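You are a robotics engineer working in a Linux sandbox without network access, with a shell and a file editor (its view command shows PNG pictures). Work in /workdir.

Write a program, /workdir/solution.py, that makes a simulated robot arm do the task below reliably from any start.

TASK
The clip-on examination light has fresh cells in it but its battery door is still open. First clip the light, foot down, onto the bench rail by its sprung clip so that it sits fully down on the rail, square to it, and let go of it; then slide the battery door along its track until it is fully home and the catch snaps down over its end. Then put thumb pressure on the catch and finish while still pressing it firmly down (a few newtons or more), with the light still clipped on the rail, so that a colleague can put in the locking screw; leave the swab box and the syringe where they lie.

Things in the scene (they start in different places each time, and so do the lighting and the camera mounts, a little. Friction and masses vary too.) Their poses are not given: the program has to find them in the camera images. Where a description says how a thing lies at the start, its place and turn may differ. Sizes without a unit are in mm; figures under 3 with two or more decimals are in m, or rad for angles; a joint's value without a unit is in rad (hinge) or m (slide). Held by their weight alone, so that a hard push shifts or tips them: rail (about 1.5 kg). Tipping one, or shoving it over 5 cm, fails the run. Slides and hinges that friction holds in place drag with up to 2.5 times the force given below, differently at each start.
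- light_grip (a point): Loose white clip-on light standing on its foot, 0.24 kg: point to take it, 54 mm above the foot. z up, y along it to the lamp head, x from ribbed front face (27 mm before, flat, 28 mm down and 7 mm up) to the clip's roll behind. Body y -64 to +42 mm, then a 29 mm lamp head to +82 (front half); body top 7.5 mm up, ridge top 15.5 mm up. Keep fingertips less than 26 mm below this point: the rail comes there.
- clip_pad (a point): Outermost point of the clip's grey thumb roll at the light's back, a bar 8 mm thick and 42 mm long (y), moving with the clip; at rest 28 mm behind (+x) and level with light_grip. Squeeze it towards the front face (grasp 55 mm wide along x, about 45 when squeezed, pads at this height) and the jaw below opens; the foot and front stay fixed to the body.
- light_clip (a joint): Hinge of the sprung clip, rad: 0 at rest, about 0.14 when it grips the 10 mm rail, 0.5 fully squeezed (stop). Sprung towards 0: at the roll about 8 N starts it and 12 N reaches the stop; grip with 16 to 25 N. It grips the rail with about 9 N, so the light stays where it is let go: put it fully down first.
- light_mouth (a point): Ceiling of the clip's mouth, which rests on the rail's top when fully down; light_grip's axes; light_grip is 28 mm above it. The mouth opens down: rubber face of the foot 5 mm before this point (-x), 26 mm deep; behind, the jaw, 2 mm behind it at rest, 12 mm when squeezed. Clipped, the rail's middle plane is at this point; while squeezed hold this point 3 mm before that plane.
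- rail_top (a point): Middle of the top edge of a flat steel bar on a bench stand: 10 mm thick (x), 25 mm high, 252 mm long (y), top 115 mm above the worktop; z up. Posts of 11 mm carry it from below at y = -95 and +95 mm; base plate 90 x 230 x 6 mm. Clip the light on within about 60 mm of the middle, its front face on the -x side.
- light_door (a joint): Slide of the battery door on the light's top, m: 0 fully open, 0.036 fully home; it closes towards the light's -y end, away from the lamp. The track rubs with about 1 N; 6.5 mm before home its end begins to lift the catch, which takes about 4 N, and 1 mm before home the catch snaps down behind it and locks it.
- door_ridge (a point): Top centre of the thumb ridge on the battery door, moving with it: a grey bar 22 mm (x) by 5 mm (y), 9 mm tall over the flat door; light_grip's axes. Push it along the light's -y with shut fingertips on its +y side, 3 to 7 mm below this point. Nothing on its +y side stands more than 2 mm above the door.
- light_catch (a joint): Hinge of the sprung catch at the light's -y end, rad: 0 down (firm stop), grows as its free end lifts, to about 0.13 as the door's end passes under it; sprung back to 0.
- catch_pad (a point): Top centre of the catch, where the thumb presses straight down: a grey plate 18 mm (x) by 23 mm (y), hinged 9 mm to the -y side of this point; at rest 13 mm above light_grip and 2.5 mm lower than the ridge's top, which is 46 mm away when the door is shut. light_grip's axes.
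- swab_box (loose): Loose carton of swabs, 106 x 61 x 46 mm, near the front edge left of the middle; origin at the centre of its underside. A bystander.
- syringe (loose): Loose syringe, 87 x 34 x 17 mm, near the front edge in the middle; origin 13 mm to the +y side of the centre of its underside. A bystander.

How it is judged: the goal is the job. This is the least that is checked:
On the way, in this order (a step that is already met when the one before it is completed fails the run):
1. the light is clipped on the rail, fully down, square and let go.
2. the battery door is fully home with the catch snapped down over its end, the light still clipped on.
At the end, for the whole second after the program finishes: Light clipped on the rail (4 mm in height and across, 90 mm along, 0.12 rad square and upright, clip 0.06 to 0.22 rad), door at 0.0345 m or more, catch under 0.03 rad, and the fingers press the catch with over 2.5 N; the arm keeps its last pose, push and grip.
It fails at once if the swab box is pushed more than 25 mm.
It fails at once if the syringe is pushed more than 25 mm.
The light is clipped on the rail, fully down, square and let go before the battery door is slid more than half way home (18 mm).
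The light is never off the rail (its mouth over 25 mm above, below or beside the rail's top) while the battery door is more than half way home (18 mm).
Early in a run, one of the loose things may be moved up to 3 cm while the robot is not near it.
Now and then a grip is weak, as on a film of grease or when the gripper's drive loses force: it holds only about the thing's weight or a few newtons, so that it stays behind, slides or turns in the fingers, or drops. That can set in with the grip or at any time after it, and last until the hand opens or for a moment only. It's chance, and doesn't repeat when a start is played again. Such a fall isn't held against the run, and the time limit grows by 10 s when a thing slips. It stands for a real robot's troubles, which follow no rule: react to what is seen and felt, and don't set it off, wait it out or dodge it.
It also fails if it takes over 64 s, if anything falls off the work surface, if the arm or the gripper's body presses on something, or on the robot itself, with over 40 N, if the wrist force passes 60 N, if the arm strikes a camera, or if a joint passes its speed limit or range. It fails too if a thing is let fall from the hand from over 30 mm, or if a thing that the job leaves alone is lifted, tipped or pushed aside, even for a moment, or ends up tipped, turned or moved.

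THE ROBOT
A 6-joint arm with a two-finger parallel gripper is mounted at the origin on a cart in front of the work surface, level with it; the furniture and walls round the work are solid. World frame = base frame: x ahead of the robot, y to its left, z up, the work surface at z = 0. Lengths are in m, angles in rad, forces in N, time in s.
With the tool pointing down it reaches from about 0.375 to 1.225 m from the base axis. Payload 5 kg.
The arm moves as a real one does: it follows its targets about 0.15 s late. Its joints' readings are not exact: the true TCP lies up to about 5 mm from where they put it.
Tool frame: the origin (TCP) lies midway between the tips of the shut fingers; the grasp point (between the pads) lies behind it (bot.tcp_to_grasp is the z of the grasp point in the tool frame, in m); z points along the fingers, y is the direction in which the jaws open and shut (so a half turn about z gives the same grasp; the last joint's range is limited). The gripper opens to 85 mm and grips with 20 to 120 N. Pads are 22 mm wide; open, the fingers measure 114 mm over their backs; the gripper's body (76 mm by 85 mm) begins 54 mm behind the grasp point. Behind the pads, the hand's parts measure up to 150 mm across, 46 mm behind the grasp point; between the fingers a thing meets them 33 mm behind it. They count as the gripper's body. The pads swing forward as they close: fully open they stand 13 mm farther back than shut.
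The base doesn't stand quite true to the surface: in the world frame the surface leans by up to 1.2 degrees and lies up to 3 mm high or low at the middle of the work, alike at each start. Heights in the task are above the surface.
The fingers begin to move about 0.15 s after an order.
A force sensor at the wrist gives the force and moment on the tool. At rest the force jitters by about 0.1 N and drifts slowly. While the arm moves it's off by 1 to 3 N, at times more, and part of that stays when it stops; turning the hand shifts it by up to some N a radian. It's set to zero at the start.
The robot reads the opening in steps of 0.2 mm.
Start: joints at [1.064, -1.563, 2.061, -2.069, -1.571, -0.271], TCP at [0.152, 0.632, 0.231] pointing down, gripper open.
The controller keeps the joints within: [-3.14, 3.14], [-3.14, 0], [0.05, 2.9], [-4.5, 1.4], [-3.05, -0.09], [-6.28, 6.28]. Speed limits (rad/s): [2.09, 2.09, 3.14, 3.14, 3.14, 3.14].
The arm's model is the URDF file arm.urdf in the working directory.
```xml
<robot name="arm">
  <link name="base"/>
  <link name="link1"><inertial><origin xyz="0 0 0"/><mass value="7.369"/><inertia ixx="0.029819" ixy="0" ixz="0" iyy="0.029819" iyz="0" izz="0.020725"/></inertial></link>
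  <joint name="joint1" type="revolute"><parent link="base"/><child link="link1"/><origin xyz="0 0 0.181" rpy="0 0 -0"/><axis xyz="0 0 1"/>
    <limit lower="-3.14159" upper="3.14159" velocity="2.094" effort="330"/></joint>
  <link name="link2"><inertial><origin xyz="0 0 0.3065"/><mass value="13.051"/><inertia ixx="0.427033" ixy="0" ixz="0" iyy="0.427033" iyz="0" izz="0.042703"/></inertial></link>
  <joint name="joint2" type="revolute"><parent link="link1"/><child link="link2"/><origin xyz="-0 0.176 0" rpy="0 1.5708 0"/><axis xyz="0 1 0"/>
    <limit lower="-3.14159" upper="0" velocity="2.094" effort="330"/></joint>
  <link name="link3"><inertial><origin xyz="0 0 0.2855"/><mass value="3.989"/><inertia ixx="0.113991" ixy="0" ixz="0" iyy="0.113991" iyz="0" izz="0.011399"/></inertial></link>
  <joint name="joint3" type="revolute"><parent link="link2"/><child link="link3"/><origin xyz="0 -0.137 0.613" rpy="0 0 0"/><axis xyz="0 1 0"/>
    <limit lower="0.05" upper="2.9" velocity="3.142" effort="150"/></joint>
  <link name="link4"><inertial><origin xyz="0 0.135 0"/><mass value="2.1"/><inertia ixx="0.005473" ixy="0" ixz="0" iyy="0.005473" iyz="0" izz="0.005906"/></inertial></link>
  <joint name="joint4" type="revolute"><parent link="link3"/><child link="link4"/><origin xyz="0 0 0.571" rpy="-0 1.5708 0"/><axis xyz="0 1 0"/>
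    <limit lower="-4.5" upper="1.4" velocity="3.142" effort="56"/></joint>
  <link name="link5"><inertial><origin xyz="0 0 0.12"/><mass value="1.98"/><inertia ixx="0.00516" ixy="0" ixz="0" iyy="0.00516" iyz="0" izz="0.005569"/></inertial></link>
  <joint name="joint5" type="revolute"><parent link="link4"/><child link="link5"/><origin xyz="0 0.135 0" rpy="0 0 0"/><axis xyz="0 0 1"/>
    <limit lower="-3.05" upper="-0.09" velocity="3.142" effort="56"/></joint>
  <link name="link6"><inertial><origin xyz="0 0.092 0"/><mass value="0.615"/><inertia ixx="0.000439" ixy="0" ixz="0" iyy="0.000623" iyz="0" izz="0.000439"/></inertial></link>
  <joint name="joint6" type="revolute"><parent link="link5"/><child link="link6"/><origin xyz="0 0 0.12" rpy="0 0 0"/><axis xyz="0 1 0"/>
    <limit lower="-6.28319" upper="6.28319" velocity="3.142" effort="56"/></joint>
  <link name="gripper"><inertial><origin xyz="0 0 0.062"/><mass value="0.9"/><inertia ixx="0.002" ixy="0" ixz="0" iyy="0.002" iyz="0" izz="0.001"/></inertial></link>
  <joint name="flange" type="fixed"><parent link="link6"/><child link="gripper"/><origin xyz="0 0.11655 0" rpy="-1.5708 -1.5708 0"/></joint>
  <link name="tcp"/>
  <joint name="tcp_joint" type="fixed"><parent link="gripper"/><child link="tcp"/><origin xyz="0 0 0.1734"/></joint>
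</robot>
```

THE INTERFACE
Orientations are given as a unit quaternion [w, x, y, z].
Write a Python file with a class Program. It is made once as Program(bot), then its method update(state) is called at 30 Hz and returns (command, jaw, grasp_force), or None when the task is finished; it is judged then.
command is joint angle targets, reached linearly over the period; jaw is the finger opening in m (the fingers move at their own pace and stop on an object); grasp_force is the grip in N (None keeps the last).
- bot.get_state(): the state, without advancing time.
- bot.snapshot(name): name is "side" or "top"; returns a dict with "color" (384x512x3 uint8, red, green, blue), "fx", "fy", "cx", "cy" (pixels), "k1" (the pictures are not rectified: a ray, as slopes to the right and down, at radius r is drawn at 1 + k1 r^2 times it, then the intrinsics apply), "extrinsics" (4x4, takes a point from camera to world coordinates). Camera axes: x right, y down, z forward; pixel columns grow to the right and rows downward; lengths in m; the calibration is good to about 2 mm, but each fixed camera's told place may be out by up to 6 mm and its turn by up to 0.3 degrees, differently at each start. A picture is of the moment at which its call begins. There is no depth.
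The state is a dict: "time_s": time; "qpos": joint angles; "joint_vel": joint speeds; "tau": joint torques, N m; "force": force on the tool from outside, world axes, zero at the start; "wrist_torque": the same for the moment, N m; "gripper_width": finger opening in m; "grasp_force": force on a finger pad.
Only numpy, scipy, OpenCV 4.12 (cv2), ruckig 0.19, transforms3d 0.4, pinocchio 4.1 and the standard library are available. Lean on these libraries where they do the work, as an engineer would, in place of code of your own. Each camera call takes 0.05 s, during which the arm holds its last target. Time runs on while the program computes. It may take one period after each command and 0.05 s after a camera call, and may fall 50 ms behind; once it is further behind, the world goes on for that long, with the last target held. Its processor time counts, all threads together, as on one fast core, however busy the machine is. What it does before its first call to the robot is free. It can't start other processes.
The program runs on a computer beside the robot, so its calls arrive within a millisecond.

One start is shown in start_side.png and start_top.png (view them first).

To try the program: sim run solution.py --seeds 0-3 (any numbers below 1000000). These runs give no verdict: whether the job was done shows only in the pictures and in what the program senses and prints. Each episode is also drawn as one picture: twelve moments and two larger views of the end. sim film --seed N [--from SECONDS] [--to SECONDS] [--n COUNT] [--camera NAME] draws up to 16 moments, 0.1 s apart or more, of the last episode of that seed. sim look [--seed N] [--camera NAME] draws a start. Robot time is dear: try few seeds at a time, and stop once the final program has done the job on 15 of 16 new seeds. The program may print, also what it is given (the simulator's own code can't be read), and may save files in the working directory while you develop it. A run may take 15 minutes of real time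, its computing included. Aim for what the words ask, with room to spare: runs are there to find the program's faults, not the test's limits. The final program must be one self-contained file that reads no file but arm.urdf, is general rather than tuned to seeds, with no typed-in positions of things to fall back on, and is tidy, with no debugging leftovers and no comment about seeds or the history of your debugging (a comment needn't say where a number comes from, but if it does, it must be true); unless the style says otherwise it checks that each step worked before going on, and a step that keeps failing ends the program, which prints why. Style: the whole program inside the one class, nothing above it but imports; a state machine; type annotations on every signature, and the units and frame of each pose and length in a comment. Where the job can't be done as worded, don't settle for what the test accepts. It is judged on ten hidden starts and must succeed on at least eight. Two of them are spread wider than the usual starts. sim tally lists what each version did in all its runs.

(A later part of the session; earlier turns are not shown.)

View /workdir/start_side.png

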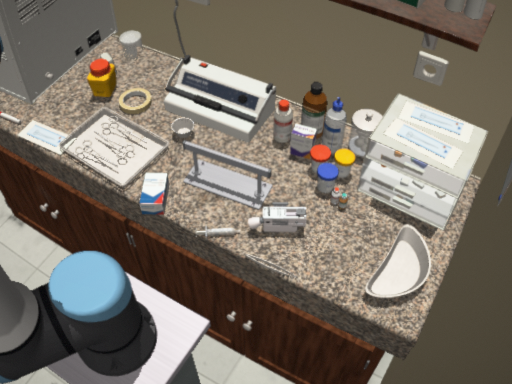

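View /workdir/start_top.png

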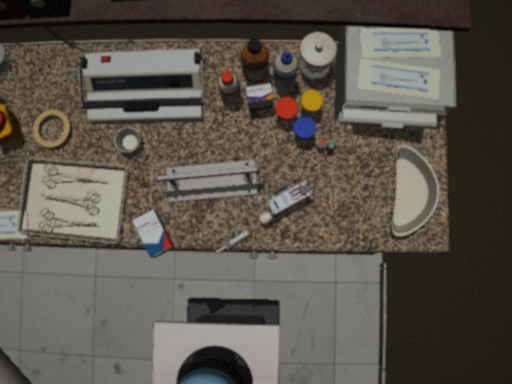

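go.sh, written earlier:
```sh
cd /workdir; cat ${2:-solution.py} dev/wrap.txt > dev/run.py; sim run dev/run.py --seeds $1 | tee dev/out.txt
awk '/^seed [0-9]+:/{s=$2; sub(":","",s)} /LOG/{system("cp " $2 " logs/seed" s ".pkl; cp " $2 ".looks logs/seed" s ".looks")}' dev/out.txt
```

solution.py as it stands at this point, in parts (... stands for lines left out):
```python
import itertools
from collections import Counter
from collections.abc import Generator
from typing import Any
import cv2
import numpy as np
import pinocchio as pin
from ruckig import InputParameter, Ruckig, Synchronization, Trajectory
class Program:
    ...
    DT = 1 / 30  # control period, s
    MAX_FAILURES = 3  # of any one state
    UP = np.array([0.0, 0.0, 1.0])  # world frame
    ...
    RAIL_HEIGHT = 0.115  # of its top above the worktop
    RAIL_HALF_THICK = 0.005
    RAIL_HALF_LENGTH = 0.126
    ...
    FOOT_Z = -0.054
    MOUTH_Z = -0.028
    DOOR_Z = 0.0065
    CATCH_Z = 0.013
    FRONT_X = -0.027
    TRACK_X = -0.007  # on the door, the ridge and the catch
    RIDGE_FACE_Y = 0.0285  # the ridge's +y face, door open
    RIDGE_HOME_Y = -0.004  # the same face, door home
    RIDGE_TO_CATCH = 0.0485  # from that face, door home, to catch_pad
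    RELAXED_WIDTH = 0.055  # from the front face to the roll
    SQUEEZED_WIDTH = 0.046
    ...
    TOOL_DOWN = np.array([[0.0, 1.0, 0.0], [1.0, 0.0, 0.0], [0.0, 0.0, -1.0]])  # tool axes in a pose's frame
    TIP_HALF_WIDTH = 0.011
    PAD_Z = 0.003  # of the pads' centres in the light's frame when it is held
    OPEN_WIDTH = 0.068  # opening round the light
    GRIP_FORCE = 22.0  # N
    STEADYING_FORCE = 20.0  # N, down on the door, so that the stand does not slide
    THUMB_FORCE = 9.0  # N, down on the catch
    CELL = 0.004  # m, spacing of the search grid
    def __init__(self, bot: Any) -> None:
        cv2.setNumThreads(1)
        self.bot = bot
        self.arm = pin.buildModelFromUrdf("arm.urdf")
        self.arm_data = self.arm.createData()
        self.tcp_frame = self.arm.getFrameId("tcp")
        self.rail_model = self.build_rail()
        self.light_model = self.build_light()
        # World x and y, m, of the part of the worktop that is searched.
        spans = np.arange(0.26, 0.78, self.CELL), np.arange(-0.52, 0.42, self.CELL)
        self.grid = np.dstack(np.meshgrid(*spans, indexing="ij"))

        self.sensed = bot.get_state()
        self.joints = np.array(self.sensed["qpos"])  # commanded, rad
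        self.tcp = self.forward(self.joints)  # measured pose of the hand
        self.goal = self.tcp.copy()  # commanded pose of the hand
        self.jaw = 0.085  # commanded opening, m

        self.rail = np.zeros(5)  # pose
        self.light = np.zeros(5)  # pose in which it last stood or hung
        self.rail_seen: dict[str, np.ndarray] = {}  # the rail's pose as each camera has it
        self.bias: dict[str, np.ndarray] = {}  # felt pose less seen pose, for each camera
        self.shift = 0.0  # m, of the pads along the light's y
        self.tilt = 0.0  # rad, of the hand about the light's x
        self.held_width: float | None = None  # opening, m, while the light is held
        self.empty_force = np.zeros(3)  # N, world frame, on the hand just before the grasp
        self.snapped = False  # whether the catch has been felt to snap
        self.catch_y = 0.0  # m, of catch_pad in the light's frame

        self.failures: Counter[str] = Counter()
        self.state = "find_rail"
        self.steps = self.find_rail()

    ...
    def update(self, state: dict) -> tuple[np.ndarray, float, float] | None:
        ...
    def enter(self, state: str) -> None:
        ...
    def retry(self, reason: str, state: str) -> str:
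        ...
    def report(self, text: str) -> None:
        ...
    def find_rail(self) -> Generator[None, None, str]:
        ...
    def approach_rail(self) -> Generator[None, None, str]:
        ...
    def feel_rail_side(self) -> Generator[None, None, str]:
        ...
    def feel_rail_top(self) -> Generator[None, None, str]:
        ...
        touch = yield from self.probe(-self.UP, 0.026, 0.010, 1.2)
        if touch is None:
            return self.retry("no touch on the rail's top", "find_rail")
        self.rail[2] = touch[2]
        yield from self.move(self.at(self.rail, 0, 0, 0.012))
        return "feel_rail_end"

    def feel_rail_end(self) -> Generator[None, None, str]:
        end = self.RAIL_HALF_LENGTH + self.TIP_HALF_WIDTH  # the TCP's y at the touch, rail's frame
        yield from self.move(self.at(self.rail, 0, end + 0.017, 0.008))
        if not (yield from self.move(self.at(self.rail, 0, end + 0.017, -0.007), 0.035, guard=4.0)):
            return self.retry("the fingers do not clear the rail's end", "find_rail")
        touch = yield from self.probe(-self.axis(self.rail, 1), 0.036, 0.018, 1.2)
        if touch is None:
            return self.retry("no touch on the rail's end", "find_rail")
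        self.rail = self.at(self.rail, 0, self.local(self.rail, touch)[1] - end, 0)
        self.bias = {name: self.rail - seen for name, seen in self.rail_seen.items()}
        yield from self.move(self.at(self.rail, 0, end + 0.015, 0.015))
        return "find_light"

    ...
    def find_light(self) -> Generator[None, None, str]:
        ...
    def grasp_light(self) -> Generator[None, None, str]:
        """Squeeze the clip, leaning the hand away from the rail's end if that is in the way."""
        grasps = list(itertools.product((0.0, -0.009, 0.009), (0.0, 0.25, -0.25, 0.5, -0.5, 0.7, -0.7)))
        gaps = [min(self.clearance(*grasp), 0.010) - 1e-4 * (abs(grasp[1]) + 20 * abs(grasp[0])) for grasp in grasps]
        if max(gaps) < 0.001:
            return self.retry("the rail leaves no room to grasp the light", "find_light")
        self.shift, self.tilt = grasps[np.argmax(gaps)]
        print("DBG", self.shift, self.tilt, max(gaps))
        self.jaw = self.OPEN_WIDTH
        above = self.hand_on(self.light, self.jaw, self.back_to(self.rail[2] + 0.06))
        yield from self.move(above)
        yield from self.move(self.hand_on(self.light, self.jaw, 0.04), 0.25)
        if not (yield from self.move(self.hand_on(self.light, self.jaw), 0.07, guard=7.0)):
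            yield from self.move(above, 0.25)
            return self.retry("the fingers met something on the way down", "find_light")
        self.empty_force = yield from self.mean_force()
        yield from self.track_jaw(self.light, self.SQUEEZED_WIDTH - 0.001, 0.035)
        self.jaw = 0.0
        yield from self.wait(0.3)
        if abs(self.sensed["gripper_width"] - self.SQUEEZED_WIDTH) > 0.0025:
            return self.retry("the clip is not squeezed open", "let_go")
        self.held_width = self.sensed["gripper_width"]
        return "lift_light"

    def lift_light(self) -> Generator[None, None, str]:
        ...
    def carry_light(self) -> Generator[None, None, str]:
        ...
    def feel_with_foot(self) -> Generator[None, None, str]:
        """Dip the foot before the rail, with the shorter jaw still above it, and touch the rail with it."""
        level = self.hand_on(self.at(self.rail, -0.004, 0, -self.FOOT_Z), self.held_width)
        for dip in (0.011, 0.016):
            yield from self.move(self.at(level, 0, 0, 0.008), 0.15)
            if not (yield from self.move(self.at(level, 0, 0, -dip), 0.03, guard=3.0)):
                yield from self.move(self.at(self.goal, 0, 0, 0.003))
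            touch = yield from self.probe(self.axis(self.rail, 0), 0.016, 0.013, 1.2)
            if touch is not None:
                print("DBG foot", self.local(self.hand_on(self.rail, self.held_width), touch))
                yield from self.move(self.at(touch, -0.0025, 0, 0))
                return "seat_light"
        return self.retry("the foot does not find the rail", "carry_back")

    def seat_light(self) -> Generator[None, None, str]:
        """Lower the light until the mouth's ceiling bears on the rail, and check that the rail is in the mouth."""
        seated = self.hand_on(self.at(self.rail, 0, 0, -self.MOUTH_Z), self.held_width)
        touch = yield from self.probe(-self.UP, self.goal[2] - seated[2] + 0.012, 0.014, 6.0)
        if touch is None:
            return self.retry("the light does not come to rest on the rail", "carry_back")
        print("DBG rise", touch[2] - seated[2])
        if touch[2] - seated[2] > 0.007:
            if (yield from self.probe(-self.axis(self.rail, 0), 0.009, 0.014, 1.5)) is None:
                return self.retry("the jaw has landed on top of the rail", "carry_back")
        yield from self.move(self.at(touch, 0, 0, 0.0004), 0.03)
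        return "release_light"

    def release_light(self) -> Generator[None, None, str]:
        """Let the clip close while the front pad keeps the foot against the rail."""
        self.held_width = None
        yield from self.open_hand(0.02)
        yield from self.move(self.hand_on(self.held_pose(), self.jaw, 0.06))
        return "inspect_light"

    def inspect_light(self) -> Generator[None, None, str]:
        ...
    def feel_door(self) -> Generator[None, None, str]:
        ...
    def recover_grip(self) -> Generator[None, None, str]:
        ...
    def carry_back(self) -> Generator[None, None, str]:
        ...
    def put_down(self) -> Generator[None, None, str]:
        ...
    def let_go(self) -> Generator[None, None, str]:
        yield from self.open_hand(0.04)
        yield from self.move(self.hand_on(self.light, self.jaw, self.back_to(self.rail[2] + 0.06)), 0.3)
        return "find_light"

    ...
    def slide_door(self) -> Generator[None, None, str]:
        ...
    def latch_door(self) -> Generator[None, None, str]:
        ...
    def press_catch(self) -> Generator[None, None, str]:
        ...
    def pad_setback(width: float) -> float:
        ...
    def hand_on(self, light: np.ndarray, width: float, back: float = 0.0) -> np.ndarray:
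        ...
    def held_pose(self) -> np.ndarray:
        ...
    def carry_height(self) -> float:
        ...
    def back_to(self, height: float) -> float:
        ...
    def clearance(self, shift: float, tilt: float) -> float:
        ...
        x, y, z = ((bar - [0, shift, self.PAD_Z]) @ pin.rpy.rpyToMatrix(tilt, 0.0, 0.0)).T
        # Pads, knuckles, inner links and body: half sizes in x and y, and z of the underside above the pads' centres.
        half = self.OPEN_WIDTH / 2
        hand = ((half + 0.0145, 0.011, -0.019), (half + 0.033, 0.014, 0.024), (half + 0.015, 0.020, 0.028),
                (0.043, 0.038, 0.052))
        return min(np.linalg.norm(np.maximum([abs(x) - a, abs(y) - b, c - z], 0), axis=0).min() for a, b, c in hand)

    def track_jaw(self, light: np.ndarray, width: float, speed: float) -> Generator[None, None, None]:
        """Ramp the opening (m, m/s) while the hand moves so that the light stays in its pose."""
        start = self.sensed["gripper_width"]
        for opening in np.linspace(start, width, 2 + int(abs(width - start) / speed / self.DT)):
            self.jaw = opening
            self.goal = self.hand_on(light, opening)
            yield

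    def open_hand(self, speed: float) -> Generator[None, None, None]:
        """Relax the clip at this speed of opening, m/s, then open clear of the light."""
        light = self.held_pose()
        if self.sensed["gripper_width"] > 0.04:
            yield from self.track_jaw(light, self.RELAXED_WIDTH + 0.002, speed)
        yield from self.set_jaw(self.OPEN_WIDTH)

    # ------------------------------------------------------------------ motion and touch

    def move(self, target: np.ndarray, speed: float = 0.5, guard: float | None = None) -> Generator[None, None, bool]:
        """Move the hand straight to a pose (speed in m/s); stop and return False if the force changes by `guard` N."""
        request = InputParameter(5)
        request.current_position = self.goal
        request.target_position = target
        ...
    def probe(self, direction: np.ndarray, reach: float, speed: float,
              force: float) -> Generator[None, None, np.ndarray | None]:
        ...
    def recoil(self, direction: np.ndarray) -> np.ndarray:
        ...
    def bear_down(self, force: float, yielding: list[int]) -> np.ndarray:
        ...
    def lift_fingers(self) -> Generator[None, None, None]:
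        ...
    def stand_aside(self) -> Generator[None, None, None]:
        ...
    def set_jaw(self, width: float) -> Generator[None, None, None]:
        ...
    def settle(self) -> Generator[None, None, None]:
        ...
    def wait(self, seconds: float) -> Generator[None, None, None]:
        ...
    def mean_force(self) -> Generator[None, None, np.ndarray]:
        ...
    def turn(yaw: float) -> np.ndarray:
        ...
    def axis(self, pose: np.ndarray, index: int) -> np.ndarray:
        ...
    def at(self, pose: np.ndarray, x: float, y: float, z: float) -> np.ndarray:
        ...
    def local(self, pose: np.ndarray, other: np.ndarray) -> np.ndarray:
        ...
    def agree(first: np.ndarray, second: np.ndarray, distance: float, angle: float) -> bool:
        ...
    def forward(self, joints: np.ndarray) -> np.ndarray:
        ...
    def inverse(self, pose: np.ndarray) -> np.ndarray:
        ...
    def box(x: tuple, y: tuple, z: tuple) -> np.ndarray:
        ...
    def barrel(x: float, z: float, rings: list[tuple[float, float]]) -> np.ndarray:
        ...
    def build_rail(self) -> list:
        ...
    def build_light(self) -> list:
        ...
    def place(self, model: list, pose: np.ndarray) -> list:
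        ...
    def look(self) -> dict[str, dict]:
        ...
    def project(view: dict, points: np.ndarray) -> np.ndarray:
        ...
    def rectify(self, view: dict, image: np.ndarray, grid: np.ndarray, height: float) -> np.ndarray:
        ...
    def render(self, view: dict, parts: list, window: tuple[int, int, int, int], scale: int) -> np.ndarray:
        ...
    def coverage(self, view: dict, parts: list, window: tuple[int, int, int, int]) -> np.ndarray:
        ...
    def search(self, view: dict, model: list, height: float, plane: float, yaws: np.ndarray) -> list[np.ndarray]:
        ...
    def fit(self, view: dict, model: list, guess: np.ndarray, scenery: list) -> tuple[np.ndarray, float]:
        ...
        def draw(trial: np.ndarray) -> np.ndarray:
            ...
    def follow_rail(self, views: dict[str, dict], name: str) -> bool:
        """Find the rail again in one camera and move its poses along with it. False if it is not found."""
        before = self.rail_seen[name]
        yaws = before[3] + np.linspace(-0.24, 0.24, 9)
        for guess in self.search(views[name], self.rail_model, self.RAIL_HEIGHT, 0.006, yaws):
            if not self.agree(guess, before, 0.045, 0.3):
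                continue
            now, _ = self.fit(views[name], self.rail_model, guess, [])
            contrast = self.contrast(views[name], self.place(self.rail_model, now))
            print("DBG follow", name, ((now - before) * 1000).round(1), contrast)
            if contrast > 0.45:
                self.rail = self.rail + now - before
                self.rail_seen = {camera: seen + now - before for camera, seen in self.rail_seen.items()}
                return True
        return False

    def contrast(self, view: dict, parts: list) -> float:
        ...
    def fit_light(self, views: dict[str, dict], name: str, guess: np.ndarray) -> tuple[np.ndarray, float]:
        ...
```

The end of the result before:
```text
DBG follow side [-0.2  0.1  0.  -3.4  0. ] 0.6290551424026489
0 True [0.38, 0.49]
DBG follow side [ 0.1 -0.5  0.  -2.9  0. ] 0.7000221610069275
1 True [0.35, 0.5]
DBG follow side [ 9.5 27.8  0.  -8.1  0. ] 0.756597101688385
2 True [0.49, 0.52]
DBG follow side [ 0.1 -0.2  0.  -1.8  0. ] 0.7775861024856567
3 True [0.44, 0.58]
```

```bash
cd /workdir; sed -i 's/if contrast > 0.45:/if contrast > 0.4:/' solution.py; bash dev/go.sh 0,3,4,5,6,7,8,9 | grep -vE " s  [a-z_]+$|LOG|drawn"
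```

```text
seed 0: ran (42.71 s, 0.54 s of it while the program computed)
  peaks (forces smoothed over 0.04 s; joint_speed as a share of its limit): {'wrist_N': 37.29, 'joint_speed': 0.72}
  printed:
    DBG follow side [-0.2  0.1  0.  -3.4  0. ] 0.6290551424026489
    DBG follow top [ 1.7 -1.4  0.   1.5  0. ] 0.7243279218673706
    DBG [ 0.4618 -0.0716  0.0554  0.6894  0.    ] [ 0.4632 -0.0722  0.0554  0.6939  0.    ] 0.8732097744941711 0.8281146883964539
    DBG -0.009 0.7 0.007157511638793838
    DBG weight 2.2802061994567966
    DBG foot [ 4.45255753e-03 -8.83859408e-17  4.30000000e-02]
    DBG rise 0.00053015290627631
    DBG inspect [-0.0007 -0.0002  0.    ] 0.009586712541058695 0.8201308250427246
    DBG door 0.00163840811382307
    DBG door -0.0003871965699669133
    DBG catch_y -0.051701164416936826 5.711757395119488
     41.4 s  pressing with 8.5 N, +1.0 mm from the height of a shut catch
seed 3: ran (41.85 s, 0.38 s of it while the program computed)
  peaks (forces smoothed over 0.04 s; joint_speed as a share of its limit): {'wrist_N': 25.11, 'joint_speed': 0.65}
  printed:
    DBG follow side [ 0.1 -0.2  0.  -1.7  0. ] 0.7788914442062378
    DBG follow top [ 1.7 -1.3  0.   5.2  0. ] 0.8205216526985168
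    DBG [ 0.4555 -0.2982  0.0578 -0.5097  0.    ] [ 0.4563 -0.2969  0.0578 -0.5184  0.    ] 0.8987430334091187 0.7791973948478699
    DBG 0.0 0.0 0.01
    DBG weight 3.001737314367727
    DBG foot [ 2.65100381e-03 -5.00183282e-17  4.30000000e-02]
    DBG rise -0.0022790484818988876
    DBG inspect [-0.001  -0.0006  0.    ] 0.010561162400990712 0.8277798891067505
    DBG door 0.00011258645353287577
    DBG catch_y -0.05382992608862118 4.979801360763395
     40.5 s  pressing with 8.3 N, +0.9 mm from the height of a shut catch
seed 4: ran (42.26 s, 0.46 s of it while the program computed)
  peaks (forces smoothed over 0.04 s; joint_speed as a share of its limit): {'wrist_N': 23.67, 'joint_speed': 0.65}
  printed:
    DBG follow side [ 0.2  0.5  0.  -3.2  0. ] 0.7473397850990295
    DBG follow top [ 0.8 -2.3  0.   3.2  0. ] 0.8204756379127502
    DBG [ 0.4556 -0.2558  0.0574  0.0144  0.    ] [ 0.4575 -0.2556  0.0574  0.0119  0.    ] 0.8617731332778931 0.8472850322723389
    DBG 0.0 0.0 0.01
    DBG weight 2.9123776390358844
    DBG foot [ 3.05320135e-03 -1.84869774e-17  4.30000000e-02]
    DBG rise -0.0017950899037136314
    DBG inspect [-0.0006 -0.0013  0.    ] 0.015354407653212526 0.8241586089134216
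    DBG door 0.0001398957220613284
    DBG catch_y -0.05316728728187272 5.221794411090924
     41.0 s  pressing with 8.5 N, +0.6 mm from the height of a shut catch
seed 5: ran (43.07 s, 0.43 s of it while the program computed)
  peaks (forces smoothed over 0.04 s; joint_speed as a share of its limit): {'wrist_N': 24.72, 'joint_speed': 0.65}
  printed:
    DBG follow side [ 0.2 -0.   0.  -4.7  0. ] 0.762797474861145
    DBG follow top [ 1.2 -1.2  0.   4.3  0. ] 0.786354124546051
    DBG [ 0.5353 -0.3492  0.0568 -0.1422  0.    ] [ 0.5389 -0.3502  0.0568 -0.1393  0.    ] 0.8635004758834839 0.8457846641540527
    DBG 0.0 0.0 0.01
    DBG weight 2.1517694954510644
    DBG foot [ 3.48963208e-03 -8.94151146e-17  4.30000000e-02]
    DBG rise -0.004597796275195243
    DBG inspect [-0.0004 -0.0009  0.    ] 0.019547974504530427 0.8276857137680054
    DBG door 0.001077254878041084
    DBG catch_y -0.05440901876419091 5.292756523624266
     41.8 s  pressing with 8.4 N, -0.2 mm from the height of a shut catch
seed 6: ran (42.02 s, 0.48 s of it while the program computed)
  peaks (forces smoothed over 0.04 s; joint_speed as a share of its limit): {'wrist_N': 23.75, 'joint_speed': 0.66}
  printed:
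    DBG follow side [ 0.5  0.3  0.  -4.4  0. ] 0.7395046949386597
    DBG follow top [ 1.  -1.5  0.   3.9  0. ] 0.769121527671814
    DBG [ 0.5399 -0.1892  0.0565 -0.0924  0.    ] [ 0.5411 -0.1882  0.0565 -0.0971  0.    ] 0.8666057586669922 0.8265889286994934
    DBG 0.0 0.0 0.01
    DBG weight 2.3733799796896493
    DBG foot [3.52151908e-03 4.04005715e-17 4.30000000e-02]
    DBG rise -0.001845600352169685
    DBG inspect [-0.0012  0.0004  0.    ] 0.007094045765697943 0.7701511979103088
    DBG door 0.00042180162323110504
    DBG catch_y -0.05503260835732155 5.502154641187892
     40.7 s  pressing with 8.5 N, +0.5 mm from the height of a shut catch
seed 7: ran (55.25 s, 0.58 s of it while the program computed)
  peaks (forces smoothed over 0.04 s; joint_speed as a share of its limit): {'wrist_N': 22.17, 'joint_speed': 0.65}
  printed:
    DBG follow side [ 0.3  0.3  0.  -0.3  0. ] 0.7148053646087646
     11.9 s  feel_rail_end: no touch on the rail's end
    DBG follow side [ 0.4  0.6  0.  -0.6  0. ] 0.6942011117935181
    DBG follow top [ 0.7 -1.8  0.   1.7  0. ] 0.8140807151794434
    DBG [ 0.435  -0.111   0.0555  0.5423  0.    ] [ 0.4354 -0.1111  0.0555  0.5495  0.    ] 0.8422073125839233 0.819101095199585
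    DBG 0.0 0.0 0.01
    DBG weight 2.3901264821723425
    DBG foot [4.42617411e-03 1.38351426e-16 4.30000000e-02]
    DBG rise -0.0002645943728082911
    DBG inspect [-0.0019  0.0007  0.    ] 0.0047518002334981935 0.8362129330635071
    DBG door 0.001321222902262359
    DBG catch_y -0.053630821194441174 4.986020999554088
     54.0 s  pressing with 8.5 N, -0.5 mm from the height of a shut catch
seed 8: ran (42.62 s, 0.38 s of it while the program computed)
  peaks (forces smoothed over 0.04 s; joint_speed as a share of its limit): {'wrist_N': 24.11, 'joint_speed': 0.62}
  printed:
    DBG follow side [ 0.1 -0.   0.  -0.9  0. ] 0.6455028057098389
    DBG follow top [ 2.3 -1.3  0.   0.2  0. ] 0.7318015098571777
    DBG [ 0.4723 -0.2399  0.0551 -0.103   0.    ] [ 0.4747 -0.2391  0.0551 -0.1046  0.    ] 0.8898245692253113 0.8273362517356873
    DBG 0.0 0.0 0.01
    DBG weight 2.2802338450123893
    DBG foot [3.09124463e-03 8.58844780e-17 4.30000000e-02]
    DBG rise -0.0036166641241492936
    DBG inspect [-0.0008 -0.0008  0.    ] 0.02075700692832469 0.7346831560134888
    DBG door 0.000987643199221372
    DBG catch_y -0.05480486614850397 4.835123455210677
     41.3 s  pressing with 8.3 N, -0.1 mm from the height of a shut catch
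seed 9: ran (42.3 s, 0.43 s of it while the program computed)
  peaks (forces smoothed over 0.04 s; joint_speed as a share of its limit): {'wrist_N': 27.16, 'joint_speed': 0.64}
  printed:
    DBG follow side [ 0.1  0.   0.  -2.   0. ] 0.7909941673278809
    DBG follow top [ 1.4 -0.9  0.   2.   0. ] 0.808422327041626
    DBG [ 0.4835 -0.1926  0.0561  0.5208  0.    ] [ 0.4851 -0.1913  0.0561  0.5251  0.    ] 0.8648948073387146 0.825265109539032
    DBG 0.0 0.0 0.01
    DBG weight 2.6067527407991506
    DBG foot [4.37314329e-03 2.84169111e-17 4.30000000e-02]
    DBG rise -0.0013322714233771904
    DBG inspect [-0.0005  0.0011  0.    ] 0.01584068424068391 0.7607895731925964
    DBG door 0.0012977067174572976
    DBG catch_y -0.05425961911935885 4.929136439006869
     41.0 s  pressing with 8.4 N, -0.2 mm from the height of a shut catch
8 run
```

```bash
cd /workdir; python3 dev/plot.py logs/seed7.pkl 1 24 pics/p0.png; python3 dev/plot.py logs/seed9.pkl 21 33 pics/p1.png; python3 - <<'E'
import pickle,numpy as np
np.set_printoptions(precision=4,suppress=True,linewidth=200)
l,i=pickle.load(open('logs/seed7.looks','rb')); print(i)
t,A=pickle.load(open('logs/seed7.pkl','rb')); 
for k in range(1,len(t)):
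    if t[k]!=t[k-1] and A[k,0]<26: print(t[k],A[k,:5])
E
```

View /workdir/pics/p0.png

View /workdir/pics/p1.png

```text
{'rail': array([ 0.5375,  0.0714,  0.1165, -0.1546,  0.    ]), 'bias': {'top': array([ 0.0001, -0.0006,  0.0015,  0.0041,  0.    ]), 'side': array([ 0.0048, -0.0055,  0.0015, -0.0041,  0.    ])}, 'light': array([ 0.5367,  0.0723,  0.1458, -0.1546,  0.    ]), 'rail_seen': {'top': array([ 0.5374,  0.072 ,  0.115 , -0.1587,  0.    ]), 'side': array([ 0.5327,  0.0769,  0.115 , -0.1505,  0.    ])}}
approach_rail [ 0.2917  0.1519  0.632   0.2313 -0.2358]
feel_rail_side [ 1.9917  0.5138  0.0985  0.1452 -0.1573]
feel_rail_top [ 5.4583  0.516   0.0671  0.1037 -0.1568]
feel_rail_end [ 7.9917  0.5131  0.0676  0.1263 -0.1568]
find_rail [11.8917  0.5317  0.186   0.1094 -0.1569]
approach_rail [13.8167  0.463   0.3976  0.2164 -0.1568]
feel_rail_side [15.125   0.5385  0.1055  0.145  -0.1558]
feel_rail_top [18.5917  0.5403  0.0753  0.1037 -0.1562]
feel_rail_end [21.125   0.5373  0.0758  0.1264 -0.1562]
find_light [24.6917  0.5603  0.2212  0.1282 -0.1562]
grasp_light [25.9833  0.4868  0.4032  0.2165 -0.1562]
```

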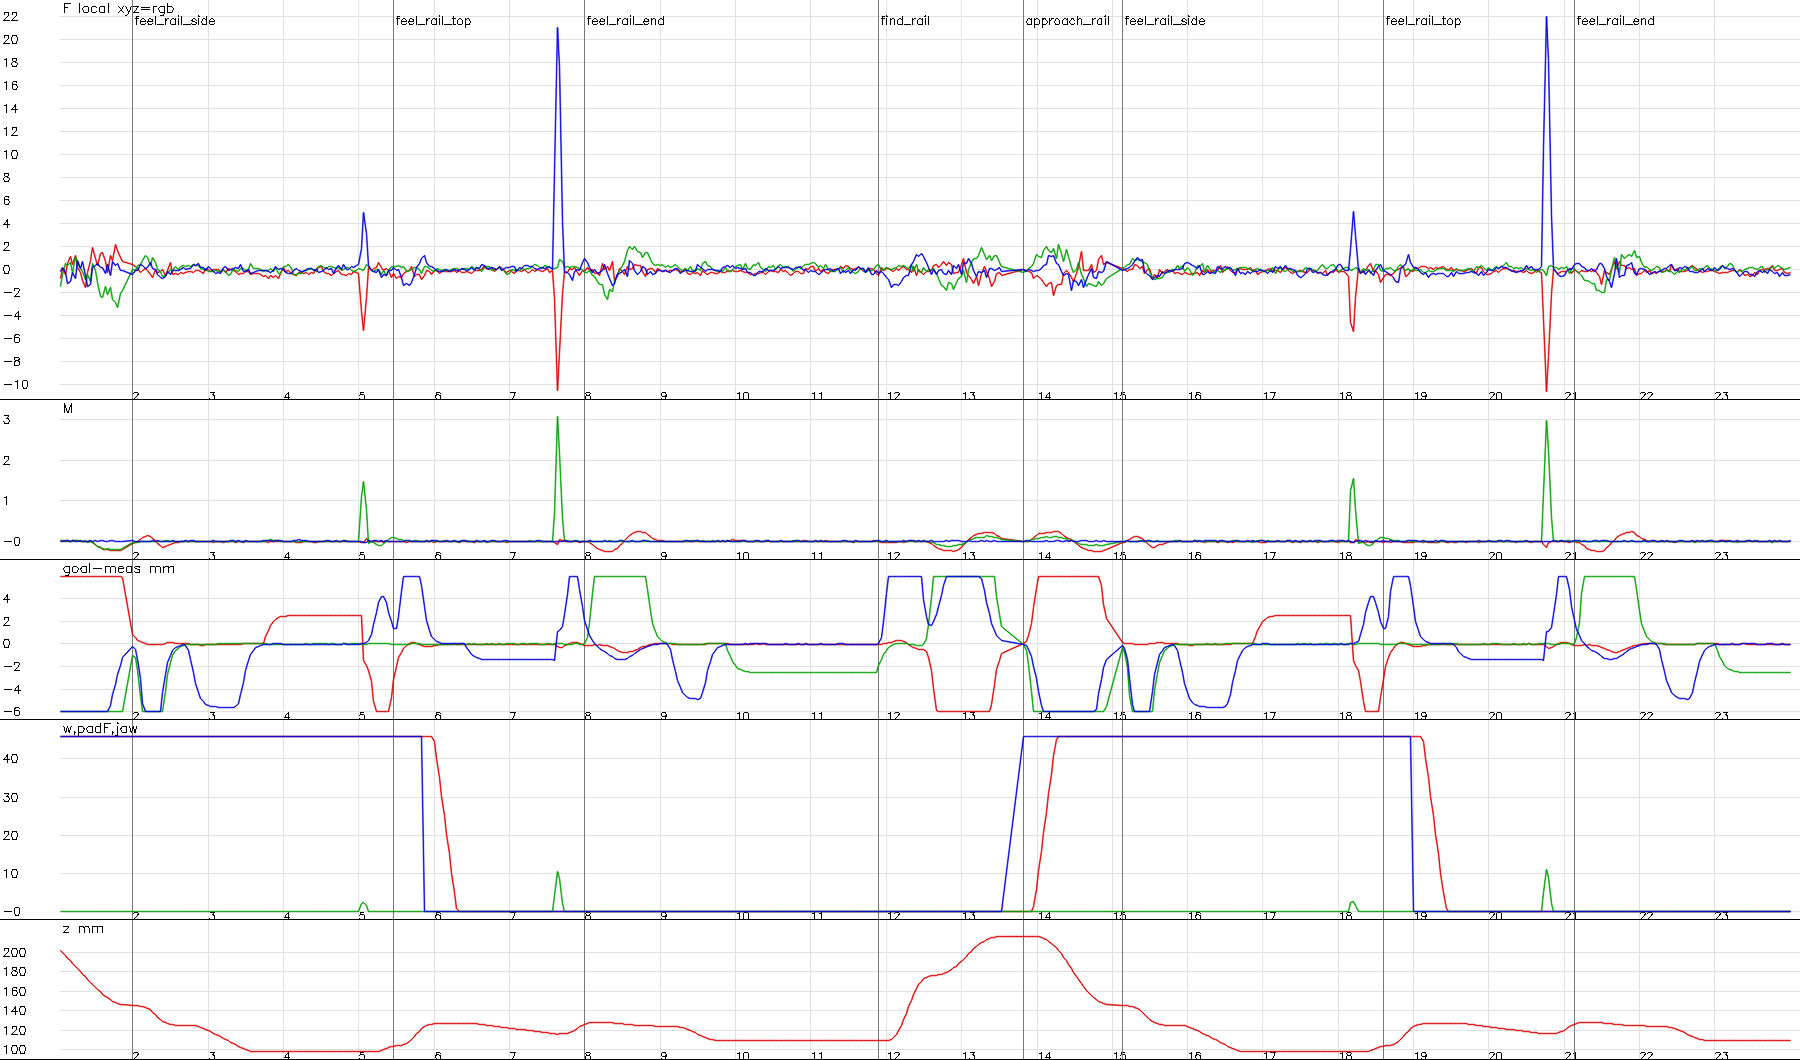

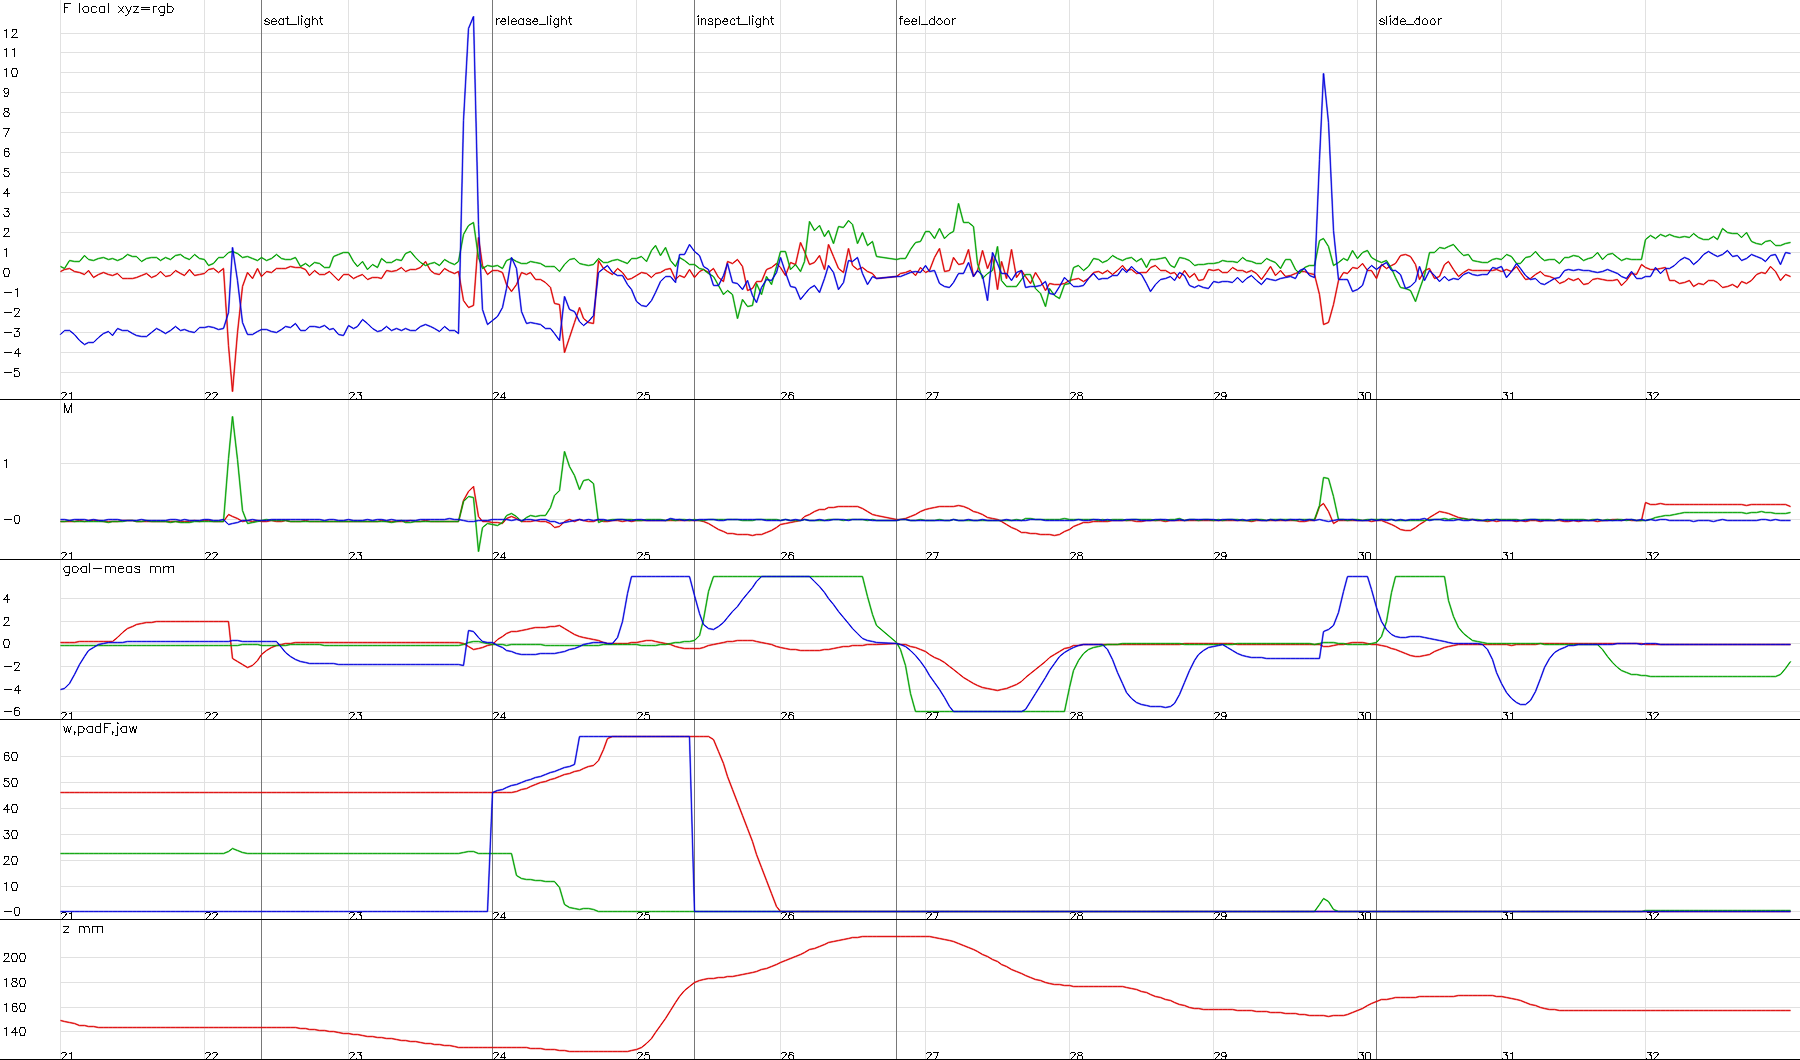

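```bash
cd /workdir; python3 - <<'E'
s=open('solution.py').read()
def rep(a,b):
    global s
    assert s.count(a)==1,(s.count(a),a); s=s.replace(a,b)
rep('''        yield from self.move(self.at(self.rail, 0, end + 0.017, 0.008))
''','''        yield from self.move(self.at(self.rail, 0, end + 0.025, 0.025))
        yield from self.wait(0.2)
        if not self.follow_rail(self.look(), "side"):
            return self.retry("the rail is not to be seen under the hand", "find_rail")
        yield from self.move(self.at(self.rail, 0, end + 0.017, 0.006))
''')
rep('''    def feel_rail_end(self) -> Generator[None, None, str]:
''','''    def feel_rail_end(self) -> Generator[None, None, str]:
        """Touch the bar's +y end, which completes the rail's pose and gives each camera's bias."""
''')
s=s.replace("self.empty_force","self.zero_force")
rep("# N, world frame, on the hand just before the grasp","# N, world frame, on the hand before its latest contact")
a=s.index("    def track_jaw"); b=s.index("    # ------------------------------------------------------------------ motion and touch")
s=s[:a]+'''    def track_jaw(self, width: float, speed: float, press: float | None = None) -> Generator[None, None, None]:
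        """Ramp the opening (m, m/s) while the hand moves so that the light stays put, pressed down by `press` N."""
        start = self.sensed["gripper_width"]
        openings = np.linspace(start, width, 2 + int(abs(width - start) / speed / self.DT))
        for before, after in itertools.pairwise(openings):
            self.jaw = after
            self.goal = self.goal + self.hand_on(self.goal, after) - self.hand_on(self.goal, before)
            if press is not None:
                self.bear_down(press, [0])
            yield

'''+s[b:]
rep("self.track_jaw(self.light, self.SQUEEZED_WIDTH - 0.001, 0.035)","self.track_jaw(self.SQUEEZED_WIDTH - 0.001, 0.035)")
rep('''        yield from self.open_hand(0.02)
''','''        yield from self.track_jaw(self.RELAXED_WIDTH + 0.001, 0.015, press=12.0)
        yield from self.set_jaw(self.OPEN_WIDTH)
''')
rep('''        yield from self.open_hand(0.04)
''','''        if self.sensed["gripper_width"] > 0.04:
            yield from self.track_jaw(self.RELAXED_WIDTH + 0.001, 0.04)
        yield from self.set_jaw(self.OPEN_WIDTH)
''')
rep('''"""Let the clip close while the front pad keeps the foot against the rail."""''','''"""Let the clip close while the hand keeps the light down and its foot against the rail."""''')
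rep('''        yield from self.move(self.at(level, 0, 0, 0.008), 0.15)
''','''        yield from self.move(self.at(level, 0, 0, 0.008), 0.15)
            self.zero_force = yield from self.mean_force()
''')
rep("self.move(self.at(touch, 0, 0, 0.0004), 0.03)","self.move(touch, 0.03)")
open('solution.py','w').write(s)
E
python3 --version; bash dev/go.sh 7,10-18 | grep -vE " s  [a-z_]+$|LOG|drawn|printed"
```

```text
Python 3.13.15
seed 7: ran (43.11 s, 0.44 s of it while the program computed)
  peaks (forces smoothed over 0.04 s; joint_speed as a share of its limit): {'wrist_N': 22.03, 'joint_speed': 0.65}
    DBG follow side [ 0.1 -0.5  0.  -0.   0. ] 0.7143085598945618
    DBG follow side [24.9  9.   0.   1.6  0. ] 0.7061879634857178
    DBG follow top [-0.2 -1.9  0.   0.8  0. ] 0.8097270131111145
    DBG [ 0.4354 -0.1112  0.0554  0.5423  0.    ] [ 0.4357 -0.1109  0.0554  0.5517  0.    ] 0.8442676067352295 0.8205548524856567
    DBG 0.0 0.0 0.01
    DBG weight 1.923681560440255
    DBG foot [ 4.30566523e-03 -2.40643248e-16  4.30000000e-02]
    DBG rise 3.545977057564653e-05
    DBG inspect [-0.0013  0.0007  0.    ] 0.003855493515729891 0.8353354930877686
    DBG door 0.0009763621223513319
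    DBG catch_y -0.05332156448899657 4.772292126860017
     41.8 s  pressing with 8.5 N, -0.2 mm from the height of a shut catch
seed 10: ran (43.38 s, 0.54 s of it while the program computed)
  peaks (forces smoothed over 0.04 s; joint_speed as a share of its limit): {'wrist_N': 22.41, 'joint_speed': 0.66}
    DBG follow side [ 0.4  1.2  0.  -5.4  0. ] 0.5941306948661804
    DBG follow side [-12.8   9.8   0.    5.3   0. ] 0.6955122947692871
    DBG follow top [-0.8 -2.3  0.  -2.5  0. ] 0.7551436424255371
    DBG [ 0.4402 -0.1839  0.0567  0.6374  0.    ] [ 0.4415 -0.1819  0.0567  0.6317  0.    ] 0.8875257968902588 0.8297457098960876
    DBG -0.009 0.25 0.009957
    DBG weight 2.713315371507512
    DBG foot [4.40305537e-03 1.05833576e-16 4.30000000e-02]
    DBG rise -0.0007463454944725556
    DBG inspect [-0.0001 -0.0009  0.    ] 0.011395859420299526 0.8592362403869629
    DBG door 0.0004794926482217521
    DBG catch_y -0.05196590650582077 5.507557804106729
     42.1 s  pressing with 8.5 N, +0.1 mm from the height of a shut catch
seed 11: ran (43.19 s, 0.49 s of it while the program computed)
  peaks (forces smoothed over 0.04 s; joint_speed as a share of its limit): {'wrist_N': 22.38, 'joint_speed': 0.64}
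    DBG follow side [ 0.8  0.3  0.  -3.9  0. ] 0.6762287616729736
    DBG follow side [ 0.8 -0.7  0.   3.5  0. ] 0.7702698707580566
    DBG follow top [-0.3 -1.1  0.   1.   0. ] 0.7903662323951721
    DBG [ 0.5304 -0.2461  0.0561 -0.4597  0.    ] [ 0.5337 -0.2461  0.0561 -0.4542  0.    ] 0.8580912351608276 0.8027362823486328
    DBG 0.0 0.0 0.01
    DBG weight 2.0126243559486396
    DBG foot [ 3.12338218e-03 -9.90792924e-18  4.30000000e-02]
    DBG rise -0.0036638928047836583
    DBG inspect [-0.0012 -0.0029  0.    ] 0.010016681979177544 0.7987298369407654
    DBG door 0.00016364296614954088
    DBG catch_y -0.05159411420336158 4.24527417814046
     41.9 s  pressing with 8.5 N, +0.6 mm from the height of a shut catch
seed 12: ran (44.02 s, 0.52 s of it while the program computed)
  peaks (forces smoothed over 0.04 s; joint_speed as a share of its limit): {'wrist_N': 22.77, 'joint_speed': 0.62}
    DBG follow side [ 0.4 -0.1  0.  -4.2  0. ] 0.7743878364562988
    DBG follow side [1.1 0.  0.  5.1 0. ] 0.799375057220459
    DBG follow top [-0.1 -1.2  0.  -1.8  0. ] 0.8018704056739807
    DBG [ 0.5042 -0.215   0.0554 -0.3429  0.    ] [ 0.5082 -0.214   0.0554 -0.3335  0.    ] 0.8774884939193726 0.8154364228248596
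    DBG 0.0 0.0 0.01
    DBG weight 2.2307327805733825
    DBG foot [ 2.97518415e-03 -1.17291483e-16  4.30000000e-02]
    DBG rise -0.003645314385026216
    DBG inspect [-0.0014 -0.0008  0.    ] 0.008451878735795615 0.8080427646636963
    DBG door 0.00011849365234914422
    DBG catch_y -0.05458077303396879 5.604484525978056
     42.7 s  pressing with 8.5 N, +0.6 mm from the height of a shut catch
seed 13: ran (42.44 s, 0.44 s of it while the program computed)
  peaks (forces smoothed over 0.04 s; joint_speed as a share of its limit): {'wrist_N': 23.41, 'joint_speed': 0.61}
    DBG follow side [ 0.1  0.2  0.  -2.3  0. ] 0.4639332890510559
    DBG follow side [ 16.3 -19.5   0.    5.8   0. ] 0.5166702270507812
    DBG follow top [-0.5 -2.6  0.  -1.7  0. ] 0.7393378019332886
    DBG [ 0.4839 -0.0878  0.0562 -0.4075  0.    ] [ 0.485  -0.0871  0.0562 -0.4079  0.    ] 0.9037543535232544 0.8094565868377686
    DBG 0.0 0.0 0.01
    DBG weight 2.692268433866796
    DBG foot [ 2.20343792e-03 -3.10301157e-17  4.30000000e-02]
    DBG rise 0.00018385165544801407
    DBG inspect [-0.0018  0.      0.    ] 0.0030650089052506047 0.7808679342269897
    DBG door 0.0006654920612794435
    DBG catch_y -0.05344740369695431 5.512824364168394
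     41.1 s  pressing with 8.4 N, +0.7 mm from the height of a shut catch
seed 14: ran (41.99 s, 0.36 s of it while the program computed)
  peaks (forces smoothed over 0.04 s; joint_speed as a share of its limit): {'wrist_N': 24.68, 'joint_speed': 0.61}
    DBG follow side [-0.2 -0.2  0.   3.7  0. ] 0.5789697766304016
    DBG follow side [-13.4   5.    0.    1.2   0. ] 0.6227632761001587
    DBG follow top [ 0.5 -0.6  0.  -4.4  0. ] 0.8157065510749817
    DBG [ 0.5297 -0.1343  0.0567  0.597   0.    ] [ 0.5298 -0.1339  0.0567  0.5995  0.    ] 0.8658050298690796 0.8252941966056824
    DBG 0.0 0.0 0.01
    DBG weight 3.104125935150603
    DBG foot [-3.40070436e-03  3.36336480e-17  4.30000000e-02]
    DBG rise 0.0004798060175070784
    DBG inspect [-0.0032 -0.0004  0.    ] 0.008494345396757141 0.8572878241539001
    DBG door -0.00019330902322409194
    DBG catch_y -0.05297244623457002 5.315257480138884
     40.7 s  pressing with 8.5 N, +0.9 mm from the height of a shut catch
seed 15: ran (43.51 s, 0.51 s of it while the program computed)
  peaks (forces smoothed over 0.04 s; joint_speed as a share of its limit): {'wrist_N': 22.42, 'joint_speed': 0.62}
    DBG follow side [ 0.6  0.1  0.  -5.4  0. ] 0.7711273431777954
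    DBG follow side [ 1.1 -0.5  0.   4.   0. ] 0.8256128430366516
    DBG follow top [-0.6 -1.1  0.   1.3  0. ] 0.8510417342185974
    DBG [ 0.5139 -0.2565  0.0568 -0.0386  0.    ] [ 0.5148 -0.2553  0.0568 -0.033   0.    ] 0.8297308087348938 0.839968204498291
    DBG 0.0 0.0 0.01
    DBG weight 2.686154303532005
    DBG foot [ 3.93873826e-03 -1.41951118e-16  4.30000000e-02]
    DBG rise -0.0026323400086200044
    DBG inspect [-0.0007 -0.0012  0.    ] 0.023520426861941807 0.7573263645172119
    DBG door 0.00043426248928854494
    DBG catch_y -0.05365189041531098 5.177745234272968
     42.2 s  pressing with 8.5 N, +0.3 mm from the height of a shut catch
seed 16: ran (42.96 s, 0.42 s of it while the program computed)
  peaks (forces smoothed over 0.04 s; joint_speed as a share of its limit): {'wrist_N': 24.19, 'joint_speed': 0.63}
    DBG follow side [ 0.1 -0.2  0.  -2.6  0. ] 0.7758769989013672
    DBG follow side [ 1.3 -0.3  0.   5.2  0. ] 0.8532159924507141
    DBG follow top [-0.2 -0.5  0.  -0.8  0. ] 0.7984752058982849
    DBG [ 0.4447 -0.2421  0.0574  0.3804  0.    ] [ 0.4456 -0.2422  0.0574  0.3825  0.    ] 0.8491066694259644 0.830909013748169
    DBG 0.0 0.0 0.01
    DBG weight 2.0742672990851223
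    DBG foot [ 4.35343510e-03 -7.91899259e-17  4.30000000e-02]
    DBG rise -0.0008960103228347338
    DBG inspect [-0.0007  0.0014  0.    ] 0.0010660762852057887 0.7854024171829224
    DBG door 0.0004955518167778228
    DBG catch_y -0.05561745955878174 5.371246961395564
     41.7 s  pressing with 8.5 N, +0.2 mm from the height of a shut catch
seed 17: ran (43.96 s, 0.46 s of it while the program computed)
  peaks (forces smoothed over 0.04 s; joint_speed as a share of its limit): {'wrist_N': 22.99, 'joint_speed': 0.62}
    DBG follow side [ 0.1 -0.5  0.  -4.3  0. ] 0.7290390729904175
    DBG follow side [16.8 16.9  0.   0.7  0. ] 0.6815011501312256
    DBG follow top [-0.2 -1.8  0.   5.7  0. ] 0.7948715686798096
    DBG [ 0.5106 -0.2973  0.0571 -0.0543  0.    ] [ 0.5142 -0.2959  0.0571 -0.0524  0.    ] 0.8766853213310242 0.7838262319564819
    DBG 0.0 0.0 0.01
    DBG weight 1.9370281777545
    DBG foot [ 3.48444979e-03 -5.24314654e-17  4.30000000e-02]
    DBG rise -0.00323272895627591
    DBG inspect [-0.0003 -0.0007  0.    ] 0.006397952372208249 0.7799466848373413
    DBG door 0.00019137772609365
    DBG catch_y -0.05409023412038081 5.639246418242836
     42.7 s  pressing with 8.4 N, +0.4 mm from the height of a shut catch
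seed 18: ran (43.03 s, 0.46 s of it while the program computed)
  peaks (forces smoothed over 0.04 s; joint_speed as a share of its limit): {'wrist_N': 21.31, 'joint_speed': 0.62}
    DBG follow side [15.9 -0.8  0.   3.7  0. ] 0.7023884057998657
    DBG follow side [ 0.7 -0.4  0.  -2.8  0. ] 0.7370738983154297
    DBG follow top [ 0.4 -1.5  0.  -0.5  0. ] 0.8030766248703003
    DBG [ 0.4898 -0.1677  0.0561  0.429   0.    ] [ 0.4896 -0.1685  0.0561  0.4342  0.    ] 0.8914027214050293 0.8141801357269287
    DBG 0.0 0.0 0.01
    DBG weight 2.5864162629019884
    DBG foot [ 4.73495903e-03 -1.66669661e-16  4.30000000e-02]
    DBG rise -0.0008190123152382878
    DBG inspect [-0.0005 -0.0012  0.    ] 0.016698916107416167 0.74129319190979
    DBG door 0.0010636470060525205
    DBG catch_y -0.051407985155622206 4.4600093956391
     41.7 s  pressing with 8.5 N, -0.4 mm from the height of a shut catch
10 run
```

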